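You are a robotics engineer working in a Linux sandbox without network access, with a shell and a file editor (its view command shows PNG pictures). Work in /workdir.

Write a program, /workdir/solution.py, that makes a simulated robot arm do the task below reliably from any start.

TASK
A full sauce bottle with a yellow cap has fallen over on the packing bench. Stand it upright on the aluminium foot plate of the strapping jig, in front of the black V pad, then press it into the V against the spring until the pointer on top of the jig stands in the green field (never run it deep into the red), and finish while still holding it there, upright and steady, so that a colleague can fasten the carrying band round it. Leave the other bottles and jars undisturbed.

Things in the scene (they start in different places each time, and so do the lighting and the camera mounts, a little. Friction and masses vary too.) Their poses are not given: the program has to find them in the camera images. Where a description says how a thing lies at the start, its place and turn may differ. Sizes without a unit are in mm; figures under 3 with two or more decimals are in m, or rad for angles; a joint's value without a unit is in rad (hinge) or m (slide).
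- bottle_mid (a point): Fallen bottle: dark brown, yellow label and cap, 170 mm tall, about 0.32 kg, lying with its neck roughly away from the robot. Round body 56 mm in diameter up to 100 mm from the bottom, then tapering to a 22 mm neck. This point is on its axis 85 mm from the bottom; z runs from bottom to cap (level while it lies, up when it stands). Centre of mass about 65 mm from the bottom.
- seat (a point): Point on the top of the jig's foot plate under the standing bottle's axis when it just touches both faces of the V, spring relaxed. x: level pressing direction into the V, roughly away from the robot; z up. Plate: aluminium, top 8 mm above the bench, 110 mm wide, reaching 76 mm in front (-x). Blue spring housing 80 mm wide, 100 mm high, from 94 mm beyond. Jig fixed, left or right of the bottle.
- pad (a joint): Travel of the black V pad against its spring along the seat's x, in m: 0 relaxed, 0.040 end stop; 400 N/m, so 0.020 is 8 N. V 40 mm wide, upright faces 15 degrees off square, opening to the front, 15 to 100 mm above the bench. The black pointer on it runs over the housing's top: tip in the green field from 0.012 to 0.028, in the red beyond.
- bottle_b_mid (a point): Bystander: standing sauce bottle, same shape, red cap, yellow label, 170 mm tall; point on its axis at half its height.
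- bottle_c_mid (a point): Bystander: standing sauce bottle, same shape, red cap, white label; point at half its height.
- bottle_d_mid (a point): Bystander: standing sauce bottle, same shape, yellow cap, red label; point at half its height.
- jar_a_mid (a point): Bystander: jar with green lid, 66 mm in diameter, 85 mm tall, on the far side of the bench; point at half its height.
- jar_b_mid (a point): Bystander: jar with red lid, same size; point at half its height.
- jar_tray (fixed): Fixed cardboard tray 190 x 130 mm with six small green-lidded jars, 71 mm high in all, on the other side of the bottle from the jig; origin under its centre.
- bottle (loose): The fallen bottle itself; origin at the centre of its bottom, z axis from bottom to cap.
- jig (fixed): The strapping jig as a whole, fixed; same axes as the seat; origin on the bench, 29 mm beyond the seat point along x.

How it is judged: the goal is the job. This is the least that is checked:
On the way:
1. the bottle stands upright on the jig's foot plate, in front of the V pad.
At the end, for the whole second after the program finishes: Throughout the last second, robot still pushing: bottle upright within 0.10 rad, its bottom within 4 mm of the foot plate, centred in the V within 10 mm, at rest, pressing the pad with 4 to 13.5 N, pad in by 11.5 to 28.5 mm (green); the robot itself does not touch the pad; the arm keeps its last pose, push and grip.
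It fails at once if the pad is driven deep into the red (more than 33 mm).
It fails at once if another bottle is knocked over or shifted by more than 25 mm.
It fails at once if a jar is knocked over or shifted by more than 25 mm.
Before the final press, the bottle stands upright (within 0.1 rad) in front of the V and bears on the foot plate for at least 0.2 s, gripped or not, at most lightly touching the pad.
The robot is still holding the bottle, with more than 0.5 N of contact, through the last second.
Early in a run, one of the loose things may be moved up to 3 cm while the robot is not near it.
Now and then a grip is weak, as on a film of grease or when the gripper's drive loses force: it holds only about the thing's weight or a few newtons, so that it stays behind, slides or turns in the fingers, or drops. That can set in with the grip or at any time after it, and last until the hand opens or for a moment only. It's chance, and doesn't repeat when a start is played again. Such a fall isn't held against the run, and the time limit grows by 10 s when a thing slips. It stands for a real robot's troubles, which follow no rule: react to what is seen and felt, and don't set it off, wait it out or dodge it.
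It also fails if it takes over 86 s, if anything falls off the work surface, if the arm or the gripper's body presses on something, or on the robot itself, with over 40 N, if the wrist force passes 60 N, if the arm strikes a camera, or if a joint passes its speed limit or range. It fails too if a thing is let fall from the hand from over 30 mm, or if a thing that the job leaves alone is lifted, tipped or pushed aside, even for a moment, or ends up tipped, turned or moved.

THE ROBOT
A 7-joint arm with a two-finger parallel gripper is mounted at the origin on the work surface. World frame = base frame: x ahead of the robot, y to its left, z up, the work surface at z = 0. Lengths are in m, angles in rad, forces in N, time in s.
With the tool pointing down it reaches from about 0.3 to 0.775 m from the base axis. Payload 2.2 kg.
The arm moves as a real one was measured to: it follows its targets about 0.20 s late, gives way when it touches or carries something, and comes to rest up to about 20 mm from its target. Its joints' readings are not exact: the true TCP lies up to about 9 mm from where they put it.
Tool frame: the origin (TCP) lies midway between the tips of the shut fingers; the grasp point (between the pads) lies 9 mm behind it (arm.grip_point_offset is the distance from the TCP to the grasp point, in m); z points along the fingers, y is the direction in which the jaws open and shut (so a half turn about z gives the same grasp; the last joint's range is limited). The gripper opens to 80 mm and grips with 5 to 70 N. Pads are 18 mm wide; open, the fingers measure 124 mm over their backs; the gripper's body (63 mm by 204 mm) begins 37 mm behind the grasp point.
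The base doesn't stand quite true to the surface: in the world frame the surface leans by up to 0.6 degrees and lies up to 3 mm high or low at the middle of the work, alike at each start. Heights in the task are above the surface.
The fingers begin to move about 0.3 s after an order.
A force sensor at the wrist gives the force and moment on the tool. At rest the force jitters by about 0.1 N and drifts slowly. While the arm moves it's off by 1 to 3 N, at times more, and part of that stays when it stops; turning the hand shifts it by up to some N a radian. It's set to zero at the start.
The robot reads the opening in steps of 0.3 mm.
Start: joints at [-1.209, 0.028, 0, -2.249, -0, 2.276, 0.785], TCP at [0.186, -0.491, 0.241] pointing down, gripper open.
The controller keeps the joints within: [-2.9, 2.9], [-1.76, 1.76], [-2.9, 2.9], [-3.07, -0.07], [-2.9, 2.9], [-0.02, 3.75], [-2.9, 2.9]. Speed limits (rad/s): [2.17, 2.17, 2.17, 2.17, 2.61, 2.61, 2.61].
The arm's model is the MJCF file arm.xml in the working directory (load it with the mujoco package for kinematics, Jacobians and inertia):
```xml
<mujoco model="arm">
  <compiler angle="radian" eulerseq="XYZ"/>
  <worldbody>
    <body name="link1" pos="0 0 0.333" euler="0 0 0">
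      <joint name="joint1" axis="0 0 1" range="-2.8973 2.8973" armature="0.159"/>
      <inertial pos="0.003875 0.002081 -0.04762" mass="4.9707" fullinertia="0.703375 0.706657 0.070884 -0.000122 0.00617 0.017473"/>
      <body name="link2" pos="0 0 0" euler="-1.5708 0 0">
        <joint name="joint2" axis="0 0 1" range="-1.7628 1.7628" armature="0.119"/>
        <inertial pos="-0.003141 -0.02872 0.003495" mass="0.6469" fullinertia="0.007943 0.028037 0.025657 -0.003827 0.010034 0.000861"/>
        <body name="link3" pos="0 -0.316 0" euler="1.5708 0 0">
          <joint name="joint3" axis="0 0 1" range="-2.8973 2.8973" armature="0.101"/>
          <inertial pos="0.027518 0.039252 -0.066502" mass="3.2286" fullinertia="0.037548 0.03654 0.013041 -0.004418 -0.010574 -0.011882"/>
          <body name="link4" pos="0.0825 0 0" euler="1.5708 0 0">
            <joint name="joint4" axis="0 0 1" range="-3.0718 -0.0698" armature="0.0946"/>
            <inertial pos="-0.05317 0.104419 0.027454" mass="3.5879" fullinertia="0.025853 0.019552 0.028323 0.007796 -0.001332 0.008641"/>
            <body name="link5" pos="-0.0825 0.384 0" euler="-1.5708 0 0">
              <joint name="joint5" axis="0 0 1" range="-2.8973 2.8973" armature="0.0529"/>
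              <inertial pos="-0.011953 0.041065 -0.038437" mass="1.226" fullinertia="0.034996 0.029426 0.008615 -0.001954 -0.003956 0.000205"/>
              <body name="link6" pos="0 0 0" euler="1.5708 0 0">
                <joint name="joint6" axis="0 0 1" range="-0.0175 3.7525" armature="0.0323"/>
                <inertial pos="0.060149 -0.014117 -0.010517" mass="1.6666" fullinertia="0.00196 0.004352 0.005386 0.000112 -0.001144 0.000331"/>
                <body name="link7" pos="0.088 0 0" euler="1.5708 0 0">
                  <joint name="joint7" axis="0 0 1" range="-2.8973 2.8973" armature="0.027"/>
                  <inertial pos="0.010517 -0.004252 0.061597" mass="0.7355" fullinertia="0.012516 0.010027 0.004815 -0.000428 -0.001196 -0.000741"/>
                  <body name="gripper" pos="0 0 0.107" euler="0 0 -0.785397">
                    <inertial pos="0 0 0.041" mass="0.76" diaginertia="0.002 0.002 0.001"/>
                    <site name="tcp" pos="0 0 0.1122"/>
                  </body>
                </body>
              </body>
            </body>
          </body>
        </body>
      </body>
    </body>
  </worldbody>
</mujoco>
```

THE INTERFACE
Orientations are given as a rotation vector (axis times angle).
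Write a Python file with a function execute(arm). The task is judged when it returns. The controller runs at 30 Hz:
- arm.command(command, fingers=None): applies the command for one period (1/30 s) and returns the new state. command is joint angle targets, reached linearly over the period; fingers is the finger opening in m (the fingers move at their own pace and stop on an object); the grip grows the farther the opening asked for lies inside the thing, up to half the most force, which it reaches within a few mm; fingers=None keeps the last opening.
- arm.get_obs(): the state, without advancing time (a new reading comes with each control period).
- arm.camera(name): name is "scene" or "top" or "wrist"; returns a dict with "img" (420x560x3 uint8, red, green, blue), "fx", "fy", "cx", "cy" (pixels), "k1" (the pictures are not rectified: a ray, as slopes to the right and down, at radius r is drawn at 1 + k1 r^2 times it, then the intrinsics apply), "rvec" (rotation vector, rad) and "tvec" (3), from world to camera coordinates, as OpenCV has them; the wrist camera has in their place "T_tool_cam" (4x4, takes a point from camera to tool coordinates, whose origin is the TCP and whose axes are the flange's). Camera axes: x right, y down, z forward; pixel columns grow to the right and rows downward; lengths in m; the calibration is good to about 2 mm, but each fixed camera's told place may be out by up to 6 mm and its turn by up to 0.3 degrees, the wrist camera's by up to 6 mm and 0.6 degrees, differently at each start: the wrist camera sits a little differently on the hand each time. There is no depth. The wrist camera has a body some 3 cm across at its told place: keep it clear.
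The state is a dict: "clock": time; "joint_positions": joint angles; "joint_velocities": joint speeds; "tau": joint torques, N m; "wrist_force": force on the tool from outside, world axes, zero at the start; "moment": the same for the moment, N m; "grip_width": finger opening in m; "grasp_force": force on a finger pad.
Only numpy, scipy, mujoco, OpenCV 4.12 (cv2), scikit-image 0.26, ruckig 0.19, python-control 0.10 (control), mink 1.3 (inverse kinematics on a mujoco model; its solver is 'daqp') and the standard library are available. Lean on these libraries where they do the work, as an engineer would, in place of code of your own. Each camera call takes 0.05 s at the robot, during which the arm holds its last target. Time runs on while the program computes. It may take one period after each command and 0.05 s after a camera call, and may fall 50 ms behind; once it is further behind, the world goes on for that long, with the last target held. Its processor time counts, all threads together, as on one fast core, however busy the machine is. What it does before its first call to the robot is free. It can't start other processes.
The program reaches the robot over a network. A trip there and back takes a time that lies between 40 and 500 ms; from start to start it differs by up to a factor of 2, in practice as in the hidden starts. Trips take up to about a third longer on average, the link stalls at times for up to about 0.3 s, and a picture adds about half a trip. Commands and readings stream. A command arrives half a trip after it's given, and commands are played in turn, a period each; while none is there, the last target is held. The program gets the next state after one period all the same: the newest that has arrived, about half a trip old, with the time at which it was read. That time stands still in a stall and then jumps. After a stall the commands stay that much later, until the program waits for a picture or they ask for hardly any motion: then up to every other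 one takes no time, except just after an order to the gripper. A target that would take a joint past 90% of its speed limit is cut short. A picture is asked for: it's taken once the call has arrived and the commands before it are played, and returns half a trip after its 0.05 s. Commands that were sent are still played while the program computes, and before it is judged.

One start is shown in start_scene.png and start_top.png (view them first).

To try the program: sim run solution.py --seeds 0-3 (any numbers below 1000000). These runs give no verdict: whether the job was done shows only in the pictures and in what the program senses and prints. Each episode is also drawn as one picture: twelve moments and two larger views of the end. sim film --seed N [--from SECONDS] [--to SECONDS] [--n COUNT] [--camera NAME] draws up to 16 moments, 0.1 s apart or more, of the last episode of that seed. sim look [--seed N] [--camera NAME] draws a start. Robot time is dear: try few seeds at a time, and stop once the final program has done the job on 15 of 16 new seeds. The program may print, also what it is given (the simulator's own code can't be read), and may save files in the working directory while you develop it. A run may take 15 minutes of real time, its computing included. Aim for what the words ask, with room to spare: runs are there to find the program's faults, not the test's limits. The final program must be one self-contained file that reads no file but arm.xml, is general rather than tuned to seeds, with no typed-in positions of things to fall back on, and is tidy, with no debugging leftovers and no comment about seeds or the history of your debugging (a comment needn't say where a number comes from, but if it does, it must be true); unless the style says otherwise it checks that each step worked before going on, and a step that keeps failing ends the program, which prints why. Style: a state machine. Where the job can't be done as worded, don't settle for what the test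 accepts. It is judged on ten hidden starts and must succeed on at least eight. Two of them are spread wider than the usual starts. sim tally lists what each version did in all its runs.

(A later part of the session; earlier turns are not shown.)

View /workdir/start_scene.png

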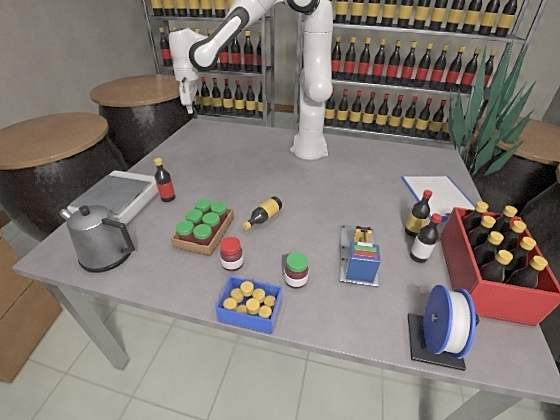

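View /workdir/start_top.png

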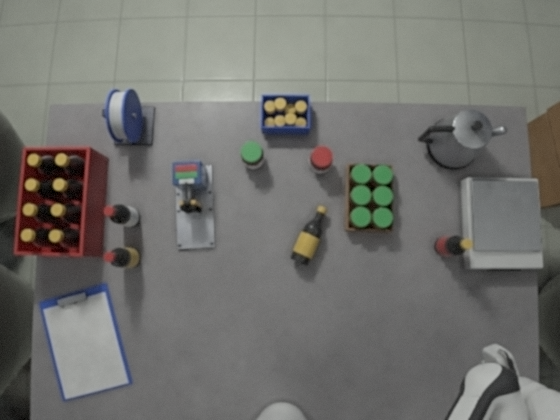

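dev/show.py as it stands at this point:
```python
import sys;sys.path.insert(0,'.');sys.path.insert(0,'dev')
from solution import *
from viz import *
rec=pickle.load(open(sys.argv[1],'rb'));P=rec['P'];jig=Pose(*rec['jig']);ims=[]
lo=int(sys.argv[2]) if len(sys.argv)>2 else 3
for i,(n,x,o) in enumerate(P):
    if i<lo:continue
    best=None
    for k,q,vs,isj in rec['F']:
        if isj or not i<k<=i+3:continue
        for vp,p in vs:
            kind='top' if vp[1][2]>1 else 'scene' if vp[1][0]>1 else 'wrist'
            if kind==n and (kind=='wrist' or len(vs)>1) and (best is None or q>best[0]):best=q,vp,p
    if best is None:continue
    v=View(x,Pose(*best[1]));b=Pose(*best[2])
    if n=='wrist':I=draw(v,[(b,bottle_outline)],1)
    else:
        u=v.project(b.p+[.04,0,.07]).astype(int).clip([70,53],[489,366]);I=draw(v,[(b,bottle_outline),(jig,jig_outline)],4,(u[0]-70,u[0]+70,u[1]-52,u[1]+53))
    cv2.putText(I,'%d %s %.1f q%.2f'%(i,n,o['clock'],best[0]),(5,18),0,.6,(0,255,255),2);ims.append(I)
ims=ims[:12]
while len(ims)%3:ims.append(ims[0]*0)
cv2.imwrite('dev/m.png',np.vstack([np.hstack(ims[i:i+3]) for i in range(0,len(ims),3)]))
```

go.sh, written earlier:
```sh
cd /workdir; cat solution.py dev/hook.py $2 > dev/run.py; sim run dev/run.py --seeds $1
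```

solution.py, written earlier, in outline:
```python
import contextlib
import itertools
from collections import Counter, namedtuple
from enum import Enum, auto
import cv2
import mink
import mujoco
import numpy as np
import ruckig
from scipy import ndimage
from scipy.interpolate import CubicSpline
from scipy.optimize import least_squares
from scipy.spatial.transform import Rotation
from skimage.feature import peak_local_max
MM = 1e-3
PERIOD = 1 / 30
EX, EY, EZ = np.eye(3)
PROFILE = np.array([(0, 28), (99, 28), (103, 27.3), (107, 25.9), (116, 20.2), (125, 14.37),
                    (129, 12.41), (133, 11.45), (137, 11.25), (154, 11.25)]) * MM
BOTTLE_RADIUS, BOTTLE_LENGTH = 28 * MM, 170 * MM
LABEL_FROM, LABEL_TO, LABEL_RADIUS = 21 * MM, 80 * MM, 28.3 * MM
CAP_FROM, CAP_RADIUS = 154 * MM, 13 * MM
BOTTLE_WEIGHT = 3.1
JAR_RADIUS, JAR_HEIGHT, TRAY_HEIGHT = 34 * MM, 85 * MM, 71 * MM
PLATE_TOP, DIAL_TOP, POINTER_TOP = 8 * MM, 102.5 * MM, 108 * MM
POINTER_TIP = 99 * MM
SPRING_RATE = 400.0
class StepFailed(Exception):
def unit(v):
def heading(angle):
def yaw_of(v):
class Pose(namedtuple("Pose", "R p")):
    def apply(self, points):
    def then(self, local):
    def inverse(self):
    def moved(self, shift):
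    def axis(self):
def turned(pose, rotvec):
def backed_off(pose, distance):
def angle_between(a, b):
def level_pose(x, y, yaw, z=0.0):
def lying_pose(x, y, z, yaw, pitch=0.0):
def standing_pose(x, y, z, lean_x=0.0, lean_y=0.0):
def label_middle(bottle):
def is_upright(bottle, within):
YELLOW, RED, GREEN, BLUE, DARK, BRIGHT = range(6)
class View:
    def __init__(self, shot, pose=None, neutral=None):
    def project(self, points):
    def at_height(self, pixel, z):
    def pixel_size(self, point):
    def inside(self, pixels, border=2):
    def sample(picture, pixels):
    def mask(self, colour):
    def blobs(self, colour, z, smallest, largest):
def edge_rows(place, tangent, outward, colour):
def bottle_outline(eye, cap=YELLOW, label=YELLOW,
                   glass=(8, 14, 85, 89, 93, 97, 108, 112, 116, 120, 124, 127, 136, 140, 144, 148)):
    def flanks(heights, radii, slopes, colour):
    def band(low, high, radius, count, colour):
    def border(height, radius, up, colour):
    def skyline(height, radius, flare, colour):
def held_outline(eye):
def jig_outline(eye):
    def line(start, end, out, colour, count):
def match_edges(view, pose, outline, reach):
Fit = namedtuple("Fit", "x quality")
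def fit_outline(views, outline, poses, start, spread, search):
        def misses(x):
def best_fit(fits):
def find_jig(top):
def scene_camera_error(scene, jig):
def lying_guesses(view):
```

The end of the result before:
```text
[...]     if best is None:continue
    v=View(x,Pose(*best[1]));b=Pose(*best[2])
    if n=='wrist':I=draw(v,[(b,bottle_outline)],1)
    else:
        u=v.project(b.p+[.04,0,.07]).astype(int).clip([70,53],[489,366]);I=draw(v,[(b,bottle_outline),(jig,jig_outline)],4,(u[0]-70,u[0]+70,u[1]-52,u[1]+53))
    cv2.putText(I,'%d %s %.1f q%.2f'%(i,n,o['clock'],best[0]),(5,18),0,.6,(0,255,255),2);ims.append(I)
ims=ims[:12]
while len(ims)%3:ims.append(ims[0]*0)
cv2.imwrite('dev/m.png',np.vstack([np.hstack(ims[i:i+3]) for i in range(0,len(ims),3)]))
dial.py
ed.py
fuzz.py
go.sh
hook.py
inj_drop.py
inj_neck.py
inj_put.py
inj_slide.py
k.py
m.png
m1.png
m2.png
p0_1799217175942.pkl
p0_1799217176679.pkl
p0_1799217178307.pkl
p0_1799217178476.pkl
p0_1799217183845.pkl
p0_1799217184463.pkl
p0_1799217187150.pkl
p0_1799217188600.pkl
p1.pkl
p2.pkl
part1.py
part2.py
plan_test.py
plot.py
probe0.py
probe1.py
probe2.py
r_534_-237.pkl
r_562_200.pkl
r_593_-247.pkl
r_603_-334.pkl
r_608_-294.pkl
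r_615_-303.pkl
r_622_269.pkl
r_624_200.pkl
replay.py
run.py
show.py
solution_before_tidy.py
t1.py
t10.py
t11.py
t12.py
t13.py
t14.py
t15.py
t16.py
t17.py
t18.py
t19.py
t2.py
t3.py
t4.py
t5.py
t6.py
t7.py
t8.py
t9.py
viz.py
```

```bash
cd /workdir && sh dev/go.sh 106,109 2>&1 | cut -c1-260; cat dev/replay.py
```

```text
seed 106: ran (33.47 s, 0.91 s of it while the program computed)
  peaks (forces smoothed over 0.04 s; joint_speed as a share of its limit): {'wrist_N': 10.81, 'joint_speed': 0.68}
  printed:
      0.0 s  SURVEY  | grip [68.0, 7.0, 34.9, 0.0, 0.0] off [0.0, 0.0, 0.0] err [0.0, 0.0, 0.0] F [0.0, 0.0, 0.0] w 80.5 gf 0 Q []
      1.4 s  APPROACH  | grip [68.0, 7.0, 34.9, 0.0, 0.0] off [0.0, 0.0, 0.0] err [0.0, -0.0, 0.0] F [0.0, -0.1, 0.0] w 80.5 gf 0 Q [0.24, 0.24, 0.25, 0.32]
      3.9 s  INSPECT  | grip [68.0, 7.0, 34.9, 0.0, 0.0] off [0.0, 0.0, 0.0] err [1.7, -0.0, -0.4] F [-1.0, -1.2, -0.0] w 74.0 gf 0 Q []
      5.4 s  GRASP  | grip [68.0, 7.0, 34.9, 0.0, 0.0] off [-2.6, 1.8, -1.0] err [1.6, -0.0, -0.5] F [-1.2, -1.2, -0.1] w 74.0 gf 0 Q [0.19, 0.25, 0.89, 0.89]
      9.9 s  LIFT  | grip [68.0, 7.0, 34.9, 0.0, 0.0] off [-2.6, 1.8, -1.0] err [1.3, 1.0, 0.4] F [-1.3, -1.4, 0.7] w 55.0 gf 35 Q []
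     12.7 s  TURN  | grip [68.4, 9.7, 41.6, -0.3, 0.1] off [-2.6, 1.8, -1.0] err [-0.9, 0.6, 0.6] F [-1.0, -1.4, -2.8] w 55.0 gf 35 Q [0.25, 0.25, 0.26, 0.34]
     16.9 s  ALIGN  | grip [68.4, 9.7, 41.6, -0.3, 0.1] off [-2.6, 1.8, -1.0] err [-0.4, 1.0, -1.7] F [-0.2, -0.8, -4.4] w 55.0 gf 35 jig [-69.9, 196.7, 20.6] sw 0 Q []
     18.5 s  SET_DOWN  | grip [68.6, 11.2, -2.6, -0.0, -11.2] off [-4.2, -3.8, -2.5] err [-0.3, 0.9, -1.7] F [-0.4, -0.8, -4.5] w 55.0 gf 35 jig [-43.3, -5.1, 34.6] sw 0 Q [0.28, 0.25, 0.26, 0.32]
     22.1 s  CHECK_STANDING  | grip [68.6, 11.2, -2.6, -0.0, -11.2] off [-4.2, -3.8, -2.5] err [-1.3, 2.1, 2.2] F [-1.7, -0.6, 0.6] w 55.0 gf 35 jig [-43.3, -5.1, 34.6] sw 0 Q []
     23.6 s  PRESS  | grip [68.5, 11.3, -17.5, -0.0, -12.1] off [-5.0, -4.1, -4.3] err [-1.3, 2.1, 2.2] F [-1.6, -0.6, 0.5] w 55.0 gf 35 jig [-17.4, 1.8, 0.4] sw 0 Q [1.0, 0.66]
     27.4 s  VERIFY  | grip [68.5, 11.3, -17.5, -0.0, -12.1] off [-5.0, -4.1, -4.3] err [-2.4, 1.3, 2.8] F [-10.6, -0.3, 1.3] w 55.0 gf 35 jig [-17.4, 1.8, 0.4] sw 0 Q []
     28.9 s  pad in by 25.3 mm (pointer [25.  27.5], bottle 18.3), push 10.3 N, support 5.8 N, -1.0 mm off centre, 0.9 mm up, tilt 0.036 rad
     28.9 s  PRESS  | grip [68.5, 11.8, -41.9, 0.0, -13.1] off [-5.0, -4.2, -4.5] err [-2.4, 1.3, 2.9] F [-10.5, -0.3, 1.3] w 55.0 gf 35 jig [18.3, -1.0, 0.9] sw 0 Q [1.0, 0.64]
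     30.4 s  VERIFY  | grip [68.5, 11.8, -41.9, 0.0, -13.1] off [-5.0, -4.2, -4.5] err [-0.1, 0.3, 2.6] F [-9.2, -1.8, 1.3] w 55.0 gf 35 jig [18.3, -1.0, 0.9] sw 0 Q []
     31.9 s  pad in by 22.0 mm (pointer [22. 22.], bottle 14.9), push 8.8 N, support 5.8 N, -1.3 mm off centre, 0.4 mm up, tilt 0.035 rad
     31.9 s  done: the bottle is held in the V with the pointer in the green field grip [68.5, 12.2, -47.1, 0.2, -15.5] Q [1.0, 0.64]
    dev/r_630_-217.pkl delay 0.4857142857142858
seed 109: ran (30.48 s, 1.11 s of it while the program computed)
  peaks (forces smoothed over 0.04 s; joint_speed as a share of its limit): {'wrist_N': 9.54, 'joint_speed': 0.67}
  printed:
      0.0 s  SURVEY  | grip [68.0, 7.0, 34.9, 0.0, 0.0] off [0.0, 0.0, 0.0] err [0.0, 0.0, 0.0] F [0.0, 0.0, 0.0] w 80.5 gf 0 Q []
      1.3 s  APPROACH  | grip [68.0, 7.0, 34.9, 0.0, 0.0] off [0.0, 0.0, 0.0] err [-0.0, 0.0, 0.0] F [0.1, -0.0, 0.0] w 80.5 gf 0 Q [0.72, 0.24, 0.25, 0.27]
      3.7 s  INSPECT  | grip [68.0, 7.0, 34.9, 0.0, 0.0] off [0.0, 0.0, 0.0] err [0.8, 0.5, -1.7] F [0.7, -0.7, 0.2] w 74.0 gf 0 Q []
      5.3 s  GRASP  | grip [68.0, 7.0, 34.9, 0.0, 0.0] off [-4.9, -7.4, -1.6] err [0.9, 0.5, -1.7] F [0.6, -1.0, 0.1] w 74.0 gf 0 Q [0.19, 0.23, 1.0, 0.99]
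      9.1 s  LIFT  | grip [68.0, 7.0, 34.9, 0.0, 0.0] off [-4.9, -7.4, -1.6] err [1.5, -0.0, 0.3] F [0.4, -1.3, -0.0] w 55.0 gf 35 Q []
     12.1 s  TURN  | grip [69.5, 7.7, 55.7, -0.4, 5.2] off [-4.9, -7.4, -1.6] err [-0.1, 0.1, 0.9] F [0.7, -1.1, -3.0] w 55.0 gf 35 Q [0.27, 0.19, 0.19, 0.24]
     16.3 s  ALIGN  | grip [69.5, 7.7, 55.7, -0.4, 5.2] off [-4.9, -7.4, -1.6] err [0.5, -0.1, -3.9] F [-0.0, -0.5, -4.3] w 55.0 gf 35 jig [-70.1, 256.8, 20.4] sw -24 Q []
     18.2 s  SET_DOWN  | grip [69.7, 6.4, 67.4, -1.1, 13.9] off [-7.4, -9.7, -2.6] err [0.7, -0.1, -3.9] F [-0.3, -0.7, -4.0] w 55.0 gf 35 jig [-40.3, 17.6, 32.9] sw -27 Q [0.27, 0.41, 0.41, 0.43]
     21.8 s  CHECK_STANDING  | grip [69.7, 6.4, 67.4, -1.1, 13.9] off [-7.4, -9.7, -2.6] err [0.2, 0.2, 1.9] F [-0.9, 0.4, 1.0] w 55.0 gf 35 jig [-40.3, 17.6, 32.9] sw -27 Q []
     23.4 s  PRESS  | grip [69.6, 5.6, 78.2, -1.3, 15.7] off [-8.0, -9.5, -3.8] err [0.2, 0.2, 1.9] F [-0.9, 0.3, 1.0] w 55.0 gf 35 jig [-14.8, 0.1, 0.6] sw -27 Q [1.0, 0.69]
     27.2 s  VERIFY  | grip [69.6, 5.6, 78.2, -1.3, 15.7] off [-8.0, -9.5, -3.8] err [0.5, -0.0, 2.6] F [-9.5, 0.8, 1.0] w 55.2 gf 35 jig [-14.8, 0.1, 0.6] sw -27 Q []
     28.9 s  pad in by 22.3 mm (pointer [19.5 23.5], bottle 21.4), push 9.3 N, support 5.0 N, 0.4 mm off centre, 1.1 mm up, tilt 0.014 rad
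     28.9 s  done: the bottle is held in the V with the pointer in the green field grip [69.6, 5.2, 81.8, -1.5, 17.0] Q [0.99, 0.67]
    dev/r_565_-331.pkl delay 0.5095000000000001
seed 106 drawn, picture: /workdir/pics/film_37_106.png
seed 109 drawn, picture: /workdir/pics/film_37_109.png
2 run
import sys;sys.path.insert(0,'.')
from solution import *
import solution as S
from viz import *
def go(fn):
    rec=pickle.load(open(fn,'rb'));P=rec['P']
    class Arm:
        i=0
        def get_obs(s):return P[max(s.i-1,0)][2]
        def camera(s,n):s.i+=1;return P[s.i-1][1]
    a=Arm();j=Job(a);j.survey();j.grip=Grip(.068,.007,.105);out=[]
    a.i=6;g=j.measure_grip(j.wrist_view());print(fn,np.array(g)*1e3,j.wrist_camera.p*1e3,end=' ');j.grip=g
    for i in range(7,len(P)-2):
        if [p[0] for p in P[i:i+3]]==['wrist','top','scene']:
            a.i=i;t,s=j.measure_held_bottle();r=[read_pointer(v,j.jig) for v in(t,s)]
            print('\n    ',np.array(j.grip)*1e3,j.in_jig()*1e3,(j.jig.R.T@j.bottle.axis)[:2]*1e3,[x and round(x*1e3,1) for x in r],end='')
    print()
if __name__=='__main__':
  exec(sys.argv[1])
  for fn in sorted(glob.glob('dev/r_*')):go(fn)
```

```bash
cd /workdir && cat > dev/t20.py <<'E'
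import sys;sys.path.insert(0,'.');sys.path.insert(0,'dev')
from solution import *
import pickle,glob
np.set_printoptions(precision=1,suppress=True,linewidth=200)
for fn in ['dev/r_630_-217.pkl','dev/r_565_-331.pkl']+[f for f in sorted(glob.glob('dev/r_*.pkl')) if f not in('dev/r_630_-217.pkl','dev/r_565_-331.pkl')]:
    rec=pickle.load(open(fn,'rb'));P=rec['P']
    class Arm:
        i=0
        def get_obs(s):return P[max(s.i-1,0)][2]
        def camera(s,n):s.i+=1;return P[s.i-1][1]
    a=Arm();j=Job(a);j.survey();print(fn,j.wrist_camera.p*1e3)
    for i in range(5,len(P)-2):
        if [p[0] for p in P[i:i+3]]==['wrist','top','scene']:
            a.i=i
            try:t,s=j.measure_held_bottle()
            except StepFailed:continue
            r=[read_pointer(v,j.jig) for v in(t,s)]
            b=j.bottle
            f=fit_outline([t,s],bottle_outline,lambda x:[standing_pose(*x)]*2,[*b.apply(.17*EZ),-b.axis[1],b.axis[0]],[.02]*3+[.2]*2,5*MM)
            fb=standing_pose(*f.x)
            tool=j.driver.tool
            print('  t%.1f'%P[i][2]['clock'],'grip',np.array(j.grip)*1e3,'jig',j.in_jig()*1e3,'lean',(j.jig.R.T@b.axis)[:2]*1e3,'free',(j.jig.R.T@fb.axis)[:2]*1e3,'q%.2f'%f.quality,'toolpitch %.0f'%(-tool.axis[2]*1e3),[x and round(x*1e3,1) for x in r], 'M',np.round(j.jig.R.T@P[i][2]['moment']*100))
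E
OMP_NUM_THREADS=1 python dev/t20.py; python dev/show.py dev/r_630_-217.pkl 5
```

View /workdir/dev/m.png

```text
dev/r_630_-217.pkl [ 75.6  22.8 -89.9]
  t17.3 grip [ 68.6  10.9   0.9  -0.1 -10.3] jig [-43.1  -5.   34.7] lean [32.6  8.4] free [-7.1 -9.2] q0.73 toolpitch 42 [np.float64(0.5), np.float64(-0.5)] M [  3. 217.   1.]
  t22.6 grip [ 68.5  11.3 -16.3  -0.1 -11.8] jig [-17.3   1.8   0.3] lean [ 6.9 -3.1] free [-31.7  -4.1] q0.67 toolpitch 1 [np.float64(0.0), np.float64(-0.5)] M [ -3. 131.   2.]
  t27.9 grip [ 68.5  11.8 -41.9   0.  -13. ] jig [18.2 -1.   0.8] lean [35.8 -3.1] free [-56.1 -31.8] q0.64 toolpitch 3 [np.float64(25.0), np.float64(27.5)] M [  7. 145.  13.]
  t30.8 grip [ 68.5  12.2 -47.2   0.2 -15.5] jig [14.9 -1.3  0.4] lean [35. -2.] free [-53.5 -30. ] q0.64 toolpitch 0 [np.float64(22.0), np.float64(22.0)] M [ -1. 143. -18.]
dev/r_565_-331.pkl [ 75.   18.4 -92. ]
  t16.8 grip [69.7 10.3 11.3 -0.5  5.3] jig [-42.8  17.4  32.1] lean [35.4 -9.5] free [-5.7 -9.5] q0.74 toolpitch 62 [np.float64(0.0), np.float64(0.5)] M [ 90. 197.   1.]
  t22.3 grip [69.9 10.9  3.2 -0.2 -0.2] jig [-19.9   1.5   0.3] lean [ 58.7 -17.3] free [-0.1 -8.3] q0.67 toolpitch 69 [np.float64(0.0), np.float64(0.5)] M [ 52. 102.   5.]
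  t27.8 grip [69.8  9.9 13.9 -0.3 -0.2] jig [15.7 -0.1 -0.4] lean [49.4 -5.3] free [ -8.2 -15.8] q0.67 toolpitch 67 [np.float64(19.5), np.float64(23.5)] M [ 46. 115. -81.]
dev/r_534_-237.pkl [ 76.8  25.4 -91.2]
  t17.0 grip [107.6  14.7   9.3  -1.1 -44. ] jig [-41.4  -6.6   2.3] lean [38.5 42.3] free [26.2 19.2] q0.71 toolpitch 53 [np.float64(-2.0), np.float64(0.0)] M [  5. 197.   4.]
  t18.8 grip [107.6  14.7   8.7  -1.1 -44.5] jig [-41.5  -6.4   2.3] lean [39.9 40.8] free [29.6 20.5] q0.71 toolpitch 53 [np.float64(-2.0), np.float64(0.0)] M [  5. 196.   4.]
  t28.1 grip [ 66.3   8.4  17.7  -0.5 -21.7] jig [-42.   -5.    1.5] lean [26.2 26. ] free [38.8 31.4] q0.72 toolpitch 40 [np.float64(-2.0), np.float64(0.0)] M [  4. 151.   4.]
  t34.1 grip [ 66.2   8.3  16.8  -0.4 -23.5] jig [16.3 -2.1  0.1] lean [24.8 33.6] free [37.5 51.6] q0.67 toolpitch 39 [np.float64(18.5), np.float64(21.0)] M [  1. 163.   9.]
dev/r_562_200.pkl [ 80.1  23.1 -93.8]
  t18.6 grip [ 114.3   16.3  -45.2   -4.7 -266.8] jig [-54.  -16.3  63.7] lean [ 80.  254.1] free [ 80.8 236.1] q0.74 toolpitch 39 [np.float64(-0.5), np.float64(0.5)] M [  2. 208.   3.]
  t24.2 grip [ 114.2   15.8  -78.    -4.8 -265.5] jig [-16.8  -0.6  -1. ] lean [32.8 -3.7] free [  2.  -36.6] q0.70 toolpitch -38 [np.float64(-1.0), np.float64(0.0)] M [ -5. 137.  -7.]
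  t32.8 grip [67.1  8.1 70.  -1.2 -2.1] jig [-13.7   2.7   0.7] lean [-31.3  -3.4] free [-38.8 -21.8] q0.69 toolpitch 40 [np.float64(-0.5), np.float64(0.0)] M [  1. 147.  -2.]
  t37.5 grip [67.2  7.9 70.5 -1.2 -0.9] jig [19.1 -0.6 -0.1] lean [-37.   -1.5] free [-55.5 -16.5] q0.69 toolpitch 38 [np.float64(14.5), np.float64(19.0)] M [ -4. 170.  -3.]
dev/r_593_-247.pkl [ 79.   21.9 -90.5]
  t17.9 grip [70.3  9.2 27.  -0.5  3.3] jig [-37.2  -3.3  36.9] lean [34.2 -4.8] free [57.8 -4. ] q0.72 toolpitch 58 [np.float64(0.0), np.float64(0.0)] M [  6. 227.   1.]
  t23.1 grip [70.4  9.1 21.6 -0.7  6.5] jig [-18.1   2.3  -0.9] lean [37.6 -8.7] free [61.4 -4.2] q0.67 toolpitch 52 [np.float64(0.5), np.float64(0.0)] M [  4. 165.  10.]
  t28.6 grip [70.4  8.6 28.1 -0.8  8.6] jig [19.2 -0.4 -0.9] lean [ 27.5 -10.3] free [50.  -8.2] q0.62 toolpitch 51 [np.float64(21.0), np.float64(24.0)] M [  2. 173.  19.]
dev/r_603_-334.pkl [ 76.   23.4 -89.8]
  t35.1 grip [65.4 10.1 26.9 -0.1  0. ] jig [-42. -12.  35.] lean [28.8  1.1] free [47.8 20.4] q0.73 toolpitch 53 [np.float64(-1.5), np.float64(0.0)] M [ 18. 232.   2.]
  t39.8 grip [65.7  9.9 29.9 -0.5  5.6] jig [-18.3  -0.1  -1.4] lean [33.4 -1.2] free [45.8 23. ] q0.67 toolpitch 62 [np.float64(-1.5), np.float64(0.0)] M [ 11. 169.   9.]
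  t44.8 grip [65.6  9.9 32.  -0.5  5.8] jig [18.4 -0.7 -0.9] lean [29.1  0.1] free [36.3 25.6] q0.66 toolpitch 60 [np.float64(21.0), np.float64(24.0)] M [  9. 179.   0.]
  t47.3 grip [65.6  9.8 32.8 -0.5  6.1] jig [18.1 -0.7 -1. ] lean [27.2 -0.5] free [35.3 26. ] q0.65 toolpitch 59 [np.float64(20.5), np.float64(23.0)] M [  5. 187.  -8.]
dev/r_608_-294.pkl [ 79.3  27.8 -91.3]
  t18.7 grip [69.1  8.3 36.4 -0.5  4.6] jig [-56.8  13.4  34.8] lean [ 20.3 -17.7] free [ 10.9 -17.5] q0.77 toolpitch 65 [np.float64(0.0), np.float64(3.0)] M [ 81. 207.   3.]
  t24.5 grip [69.1  7.7 39.7 -0.7  6.4] jig [-15.2   2.2  -1.2] lean [ 18.8 -20.5] free [-14.3 -39.3] q0.73 toolpitch 68 [np.float64(0.0), np.float64(2.5)] M [ 59. 155.   9.]
  t29.6 grip [69.2  7.8 30.2 -0.6  4.8] jig [20.  -0.4 -1.8] lean [ 21.3 -18.7] free [-38.  -41.1] q0.68 toolpitch 68 [np.float64(20.5), np.float64(25.0)] M [ 51. 174. -51.]
dev/r_615_-303.pkl [ 72.4  22.  -95. ]
  t18.2 grip [68.4  9.5 40.7 -0.8  7.4] jig [-36.6  14.9  37.9] lean [17.9 -9. ] free [-12.4 -30.4] q0.73 toolpitch 64 [np.float64(-1.5), np.float64(-1.0)] M [ 53. 237.   2.]
  t22.9 grip [68.2 10.2 33.  -0.4  1.7] jig [-18.5   1.7   1.4] lean [32.6 -5.9] free [-14.1 -17.4] q0.60 toolpitch 69 [np.float64(-1.0), np.float64(-1.0)] M [ 14. 146.   2.]
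  t27.8 grip [68.3 11.5 22.5 -0.1 -5.4] jig [17.4 -0.3  0.4] lean [38.5  0.4] free [-15.8 -30.6] q0.62 toolpitch 68 [np.float64(18.5), np.float64(22.0)] M [ 18. 161. -31.]
dev/r_622_269.pkl [ 81.   22.7 -92.5]
  t17.9 grip [67.9  9.  47.3 -0.9 12. ] jig [-37.7  -5.9  29.5] lean [ 19.6 -18.1] free [ 61.2 -30.1] q0.74 toolpitch 61 [np.float64(-0.5), np.float64(1.0)] M [ -6. 229.  -0.]
  t22.9 grip [67.8  8.6 56.2 -1.2 15.6] jig [-14.8  -0.8   1.3] lean [  9.9 -18.1] free [-25.  -30.2] q0.68 toolpitch 69 [np.float64(-1.0), np.float64(0.5)] M [ -9. 149.  -7.]
  t27.9 grip [67.8  8.9 60.9 -1.1 14.2] jig [19.2  0.4  1. ] lean [  1.8 -16.8] free [-51.1 -40.2] q0.62 toolpitch 66 [np.float64(17.5), np.float64(17.5)] M [-11. 163.   1.]
dev/r_624_200.pkl [ 81.3  21.8 -93.9]
  t37.1 grip [67.5  8.4 34.4 -1.3  1.4] jig [-38.   -6.6  32.7] lean [26.7 -2.2] free [ 68.8 -12.1] q0.74 toolpitch 57 [np.float64(-1.0), np.float64(-1.5)] M [  5. 228.   3.]
  t41.6 grip [67.4  8.3 35.3 -1.7  6.6] jig [-15.1  -1.3   1.9] lean [11.7 -4.4] free [-10.1 -12. ] q0.69 toolpitch 48 [np.float64(-0.5), np.float64(-1.0)] M [ -9. 136.  -8.]
  t46.2 grip [67.5  8.4 32.8 -1.3  2. ] jig [20.9 -0.   2.2] lean [10.   1.1] free [-56.8 -18. ] q0.68 toolpitch 46 [np.float64(19.5), np.float64(22.0)] M [ -7. 149. -13.]
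```

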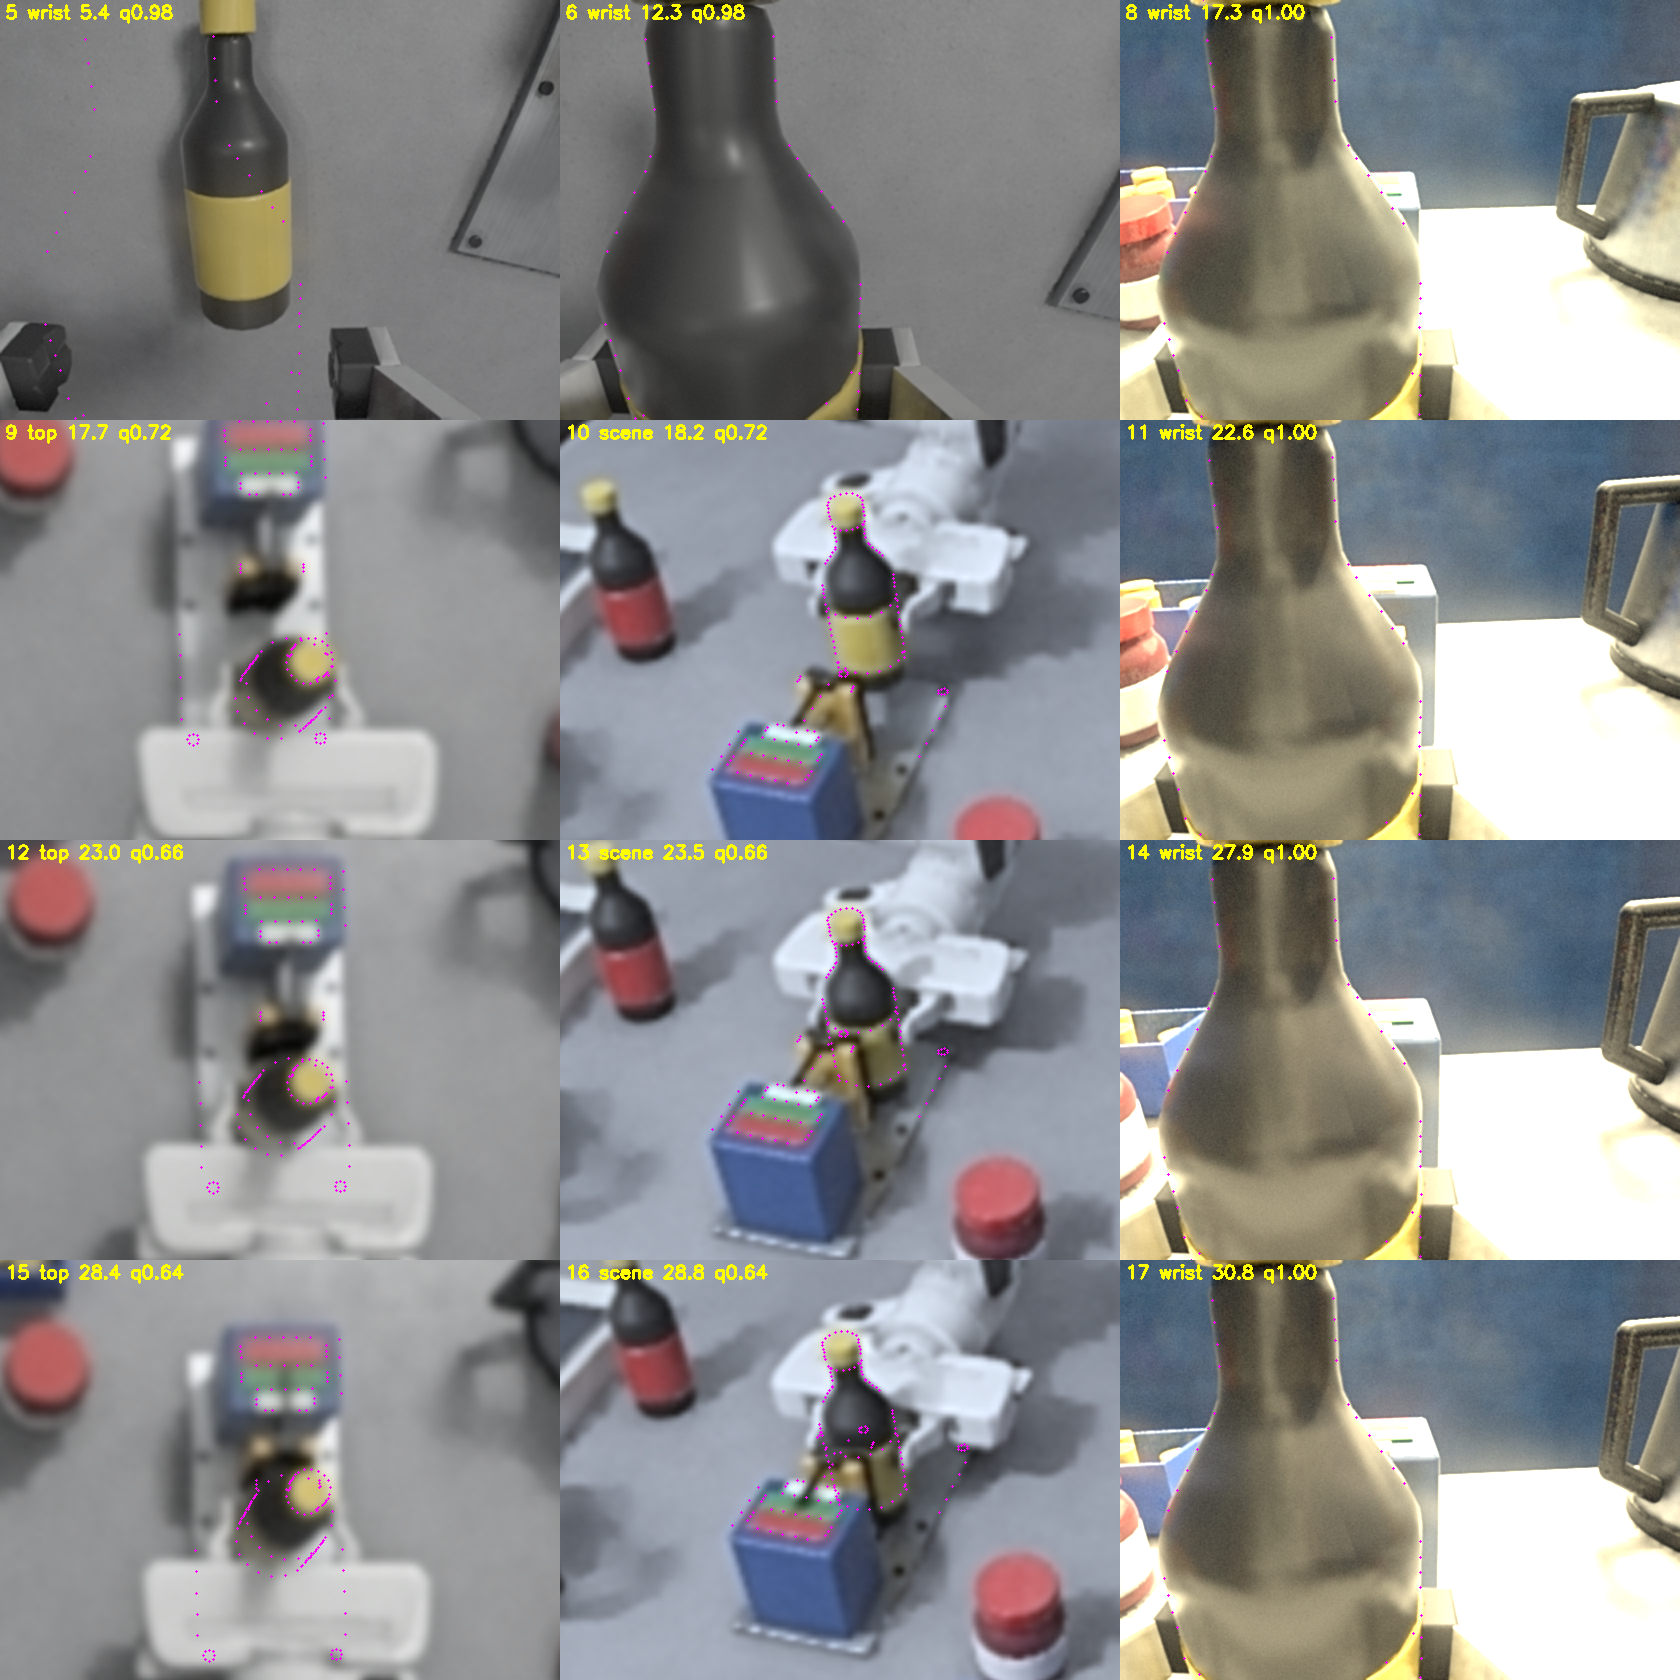

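```bash
cd /workdir && cat > dev/t21.py <<'E'
import sys;sys.path.insert(0,'.');sys.path.insert(0,'dev')
from solution import *
import pickle,glob
np.set_printoptions(precision=1,suppress=True,linewidth=200)
for fn in sorted(glob.glob('dev/r_*.pkl')):
    rec=pickle.load(open(fn,'rb'));P=rec['P']
    class Arm:
        i=0
        def get_obs(s):return P[max(s.i-1,0)][2]
        def camera(s,n):s.i+=1;return P[s.i-1][1]
    a=Arm();j=Job(a);j.survey();print(fn)
    for i in range(5,len(P)):
        if P[i][0]=='wrist' and abs(P[i][2]['grip_width']-.0555)<.002:
            a.i=i;w=j.wrist_view();tool=j.driver.tool
            s='  t%4.1f pitch %4.0f'%(P[i][2]['clock'],-tool.axis[2]*1e3)
            for t in (0.035,-0.065,0.135):
                f=fit_outline([w],held_outline,lambda x:[Grip(*x).pose],[.068,.008,t,0,0],[8*MM,4*MM,1e-4,2*MM,.03],5*MM)
                s+=' | %s q%.2f'%(np.array(f.x)[[0,1,3,4]]*1e3,f.quality)
            print(s)
E
OMP_NUM_THREADS=1 python dev/t21.py
```

```text
dev/r_534_-237.pkl
  t11.3 pitch  999 | [68.8  9.2 -0.4 -2. ] q0.99 | [ 68.8  15.4   1.6 -33.9] q0.93 | [68.3  2.8 -2.4 28.5] q0.91
  t17.0 pitch   53 | [68.9  8.4  1.8 11.1] q0.15 | [67.3  9.5  1.9  0.6] q0.16 | [63.3  9.7  1.4  4.4] q0.14
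  t18.8 pitch   53 | [68.7  7.8  1.8  2.4] q0.16 | [67.1  7.1  2.   7.2] q0.14 | [64.9  8.3  0.5 -6.2] q0.00
  t28.1 pitch   40 | [ 66.2   7.3  -0.9 -15.3] q1.00 | [ 66.4  14.2   1.2 -46.9] q0.91 | [65.4  0.2 -3.2 16.6] q0.98
  t34.1 pitch   39 | [ 66.1   7.2  -0.8 -17.6] q1.00 | [ 66.1  10.9   0.  -39.5] q0.86 | [65.6  0.5 -2.6  9.3] q0.98
dev/r_562_200.pkl
  t10.6 pitch  977 | [69.8 10.2 -0.5 -3.2] q1.00 | [ 69.8  16.7   1.  -25.6] q0.85 | [69.4  3.5 -2.6 28.1] q0.92
  t32.8 pitch   40 | [ 67.3  10.6  -0.4 -12.8] q0.98 | [ 67.2  14.5   0.4 -32.3] q0.88 | [66.7  3.4 -2.6 18.3] q0.92
  t37.5 pitch   38 | [ 67.3  10.5  -0.5 -11.3] q0.97 | [ 67.2  15.    0.6 -34.2] q0.86 | [66.7  3.3 -2.7 19.7] q0.91
dev/r_565_-331.pkl
  t11.6 pitch  999 | [69.6  9.  -0.1  0.9] q0.99 | [ 69.6  15.4   1.4 -23.6] q0.94 | [69.1  2.6 -1.4 20.9] q0.91
  t16.8 pitch   62 | [69.7  8.8 -0.7  7.6] q0.97 | [ 69.9  13.9   0.3 -11.7] q0.99 | [68.8  1.6 -2.5 32.7] q1.00
  t22.3 pitch   69 | [69.8  8.9 -0.6  6.9] q0.98 | [ 69.9  14.4   0.6 -16.5] q0.96 | [69.1  1.9 -2.2 28.9] q0.96
  t27.8 pitch   67 | [69.7  8.6 -0.6  4.8] q0.98 | [ 69.9  14.9   0.7 -15.4] q0.93 | [69.   1.9 -2.1 26.8] q0.99
dev/r_593_-247.pkl
  t11.8 pitch  978 | [70.1  8.5 -0.3  3.6] q1.00 | [ 70.2  12.1   0.4 -14.4] q0.86 | [69.8  1.8 -2.  28.5] q0.90
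  t17.9 pitch   58 | [70.3  8.6 -0.7  6.5] q0.97 | [ 70.4  14.9   1.  -21.3] q0.91 | [69.9  4.6 -1.4 23. ] q0.77
  t23.1 pitch   52 | [70.3  8.4 -0.9 10.3] q0.98 | [ 70.6  14.1   0.8 -19.3] q0.83 | [69.7  5.8 -1.3 23.8] q0.70
  t28.6 pitch   51 | [70.3  8.2 -1.  10.7] q0.99 | [ 70.5  14.3   0.8 -17.3] q0.84 | [69.9  1.1 -2.2 28.3] q0.87
dev/r_603_-334.pkl
  t10.4 pitch  999 | [68.2  9.1 -0.3  2.4] q1.00 | [ 68.4  15.5   1.6 -27.6] q0.93 | [67.8  2.3 -2.3 31. ] q0.89
  t29.7 pitch  999 | [65.6  8.8 -0.2 -2.1] q0.98 | [ 65.8  15.3   1.6 -30.1] q0.95 | [65.   1.4 -2.3 25.4] q0.92
  t35.1 pitch   53 | [65.3  9.6 -0.3  3.2] q1.00 | [ 65.4  14.5   1.  -21. ] q0.90 | [64.9  2.4 -2.2 28.5] q0.94
  t39.8 pitch   62 | [65.6  9.6 -0.7  7.9] q0.99 | [ 66.   16.7   1.2 -18.1] q0.91 | [65.   2.4 -2.7 36.6] q0.98
  t44.8 pitch   60 | [65.6  9.7 -0.5  6.5] q1.00 | [ 65.5  13.6   0.2 -12.2] q0.91 | [65.   2.5 -2.4 32.2] q0.96
  t47.3 pitch   59 | [65.6  9.6 -0.6  6.7] q1.00 | [ 65.6  13.8   0.3 -12.9] q0.91 | [64.9  2.4 -2.6 34.9] q0.96
dev/r_608_-294.pkl
  t12.6 pitch  977 | [69.   8.3 -0.1 -0.1] q0.98 | [ 68.8  14.    1.5 -26.9] q0.86 | [68.6  1.5 -2.3 32.3] q0.89
  t18.7 pitch   65 | [69.1  8.3 -0.5  4.2] q1.00 | [ 69.1  13.5   1.1 -25.9] q0.88 | [68.7  1.4 -2.8 37.3] q0.91
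  t24.5 pitch   68 | [69.1  8.  -0.6  4.4] q1.00 | [ 69.2  13.9   1.2 -26.1] q0.89 | [68.4  5.9 -0.9 22.5] q0.77
  t29.6 pitch   68 | [69.2  7.6 -0.6  5.9] q1.00 | [ 69.2  13.3   1.3 -27.9] q0.92 | [68.6  5.7 -0.8 22.9] q0.76
dev/r_615_-303.pkl
  t12.2 pitch  999 | [68.1  9.4 -0.3 -0.7] q1.00 | [ 68.2  15.5   1.3 -28.7] q0.96 | [67.5  2.7 -2.1 24.8] q0.96
  t18.2 pitch   64 | [68.4  9.8 -0.7  5.7] q1.00 | [ 68.6  16.2   0.9 -20.9] q0.89 | [67.8  3.2 -2.6 33.4] q1.00
  t22.9 pitch   69 | [68.2 10.1 -0.4  1.7] q1.00 | [ 68.4  16.3   1.2 -24.9] q0.94 | [67.6  3.4 -2.2 28.4] q0.98
  t27.8 pitch   68 | [68.3 10.6 -0.4 -2.1] q1.00 | [ 68.5  16.8   1.4 -30.8] q0.96 | [67.7  3.9 -2.2 25. ] q0.96
dev/r_622_269.pkl
  t11.3 pitch  987 | [67.7  9.3 -0.7  5.5] q1.00 | [ 67.7  15.6   0.9 -19.3] q0.91 | [67.2  2.7 -2.4 31.3] q0.92
  t17.9 pitch   61 | [68.   9.8 -0.7  8.2] q0.99 | [ 68.   17.    1.4 -20.8] q0.83 | [67.5  3.  -2.3 31.4] q0.88
  t22.9 pitch   69 | [67.9  9.9 -0.9 10.6] q0.99 | [ 68.   16.8   0.8 -14. ] q0.81 | [67.1  3.  -2.2 30.5] q0.86
  t27.9 pitch   66 | [68.  10.6 -0.8  9.3] q0.97 | [ 68.   17.4   1.  -16.7] q0.82 | [67.4  3.9 -2.3 32.1] q0.89
dev/r_624_200.pkl
  t11.0 pitch  999 | [68.8 10.  -0.7 -3. ] q1.00 | [ 68.8  16.4   1.1 -31.4] q0.89 | [68.6  3.  -2.6 23.4] q0.89
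  t31.4 pitch  999 | [67.3  9.8 -0.8 -1.3] q1.00 | [ 67.4  15.9   0.9 -28.9] q0.91 | [67.   6.4 -1.2 13.2] q0.77
  t37.1 pitch   57 | [67.5  8.4 -1.3  1.4] q0.95 | [ 67.6  14.5   0.1 -21.7] q0.97 | [66.6  6.7 -1.5 14.9] q0.68
  t41.6 pitch   48 | [67.4  8.4 -1.5  4.7] q0.97 | [ 67.5  14.2  -0.  -19.9] q0.97 | [66.8  1.5 -3.3 29.8] q0.92
  t46.2 pitch   46 | [67.5  8.3 -1.3  2.2] q0.99 | [ 67.5  14.1  -0.1 -18.5] q0.97 | [67.1  1.3 -3.2 28.8] q0.90
dev/r_630_-217.pkl
  t12.3 pitch  999 | [68.4 10.2 -0.2 -1.4] q0.98 | [ 68.5  16.5   1.7 -31.1] q0.90 | [67.9  3.1 -2.2 26.9] q0.83
  t17.3 pitch   42 | [68.5  8.5 -0.8 -0.8] q0.99 | [ 68.6  14.8   1.  -28.4] q1.00 | [68.2  4.8 -1.4 16.5] q0.88
  t22.6 pitch    1 | [68.4  7.7 -1.   1.7] q0.97 | [ 68.5  13.8   0.5 -23.1] q0.99 | [68.1  4.3 -1.4 15.9] q0.82
  t27.9 pitch    3 | [68.3  6.5 -1.4  7.9] q1.00 | [ 68.5  13.3   0.4 -19.1] q1.00 | [68.3  5.7 -0.9 13.9] q0.80
  t30.8 pitch    0 | [68.3  6.8 -1.3  6.9] q1.00 | [ 68.5  13.2   0.4 -20.1] q1.00 | [68.2  5.4 -1.  14.8] q0.79
```

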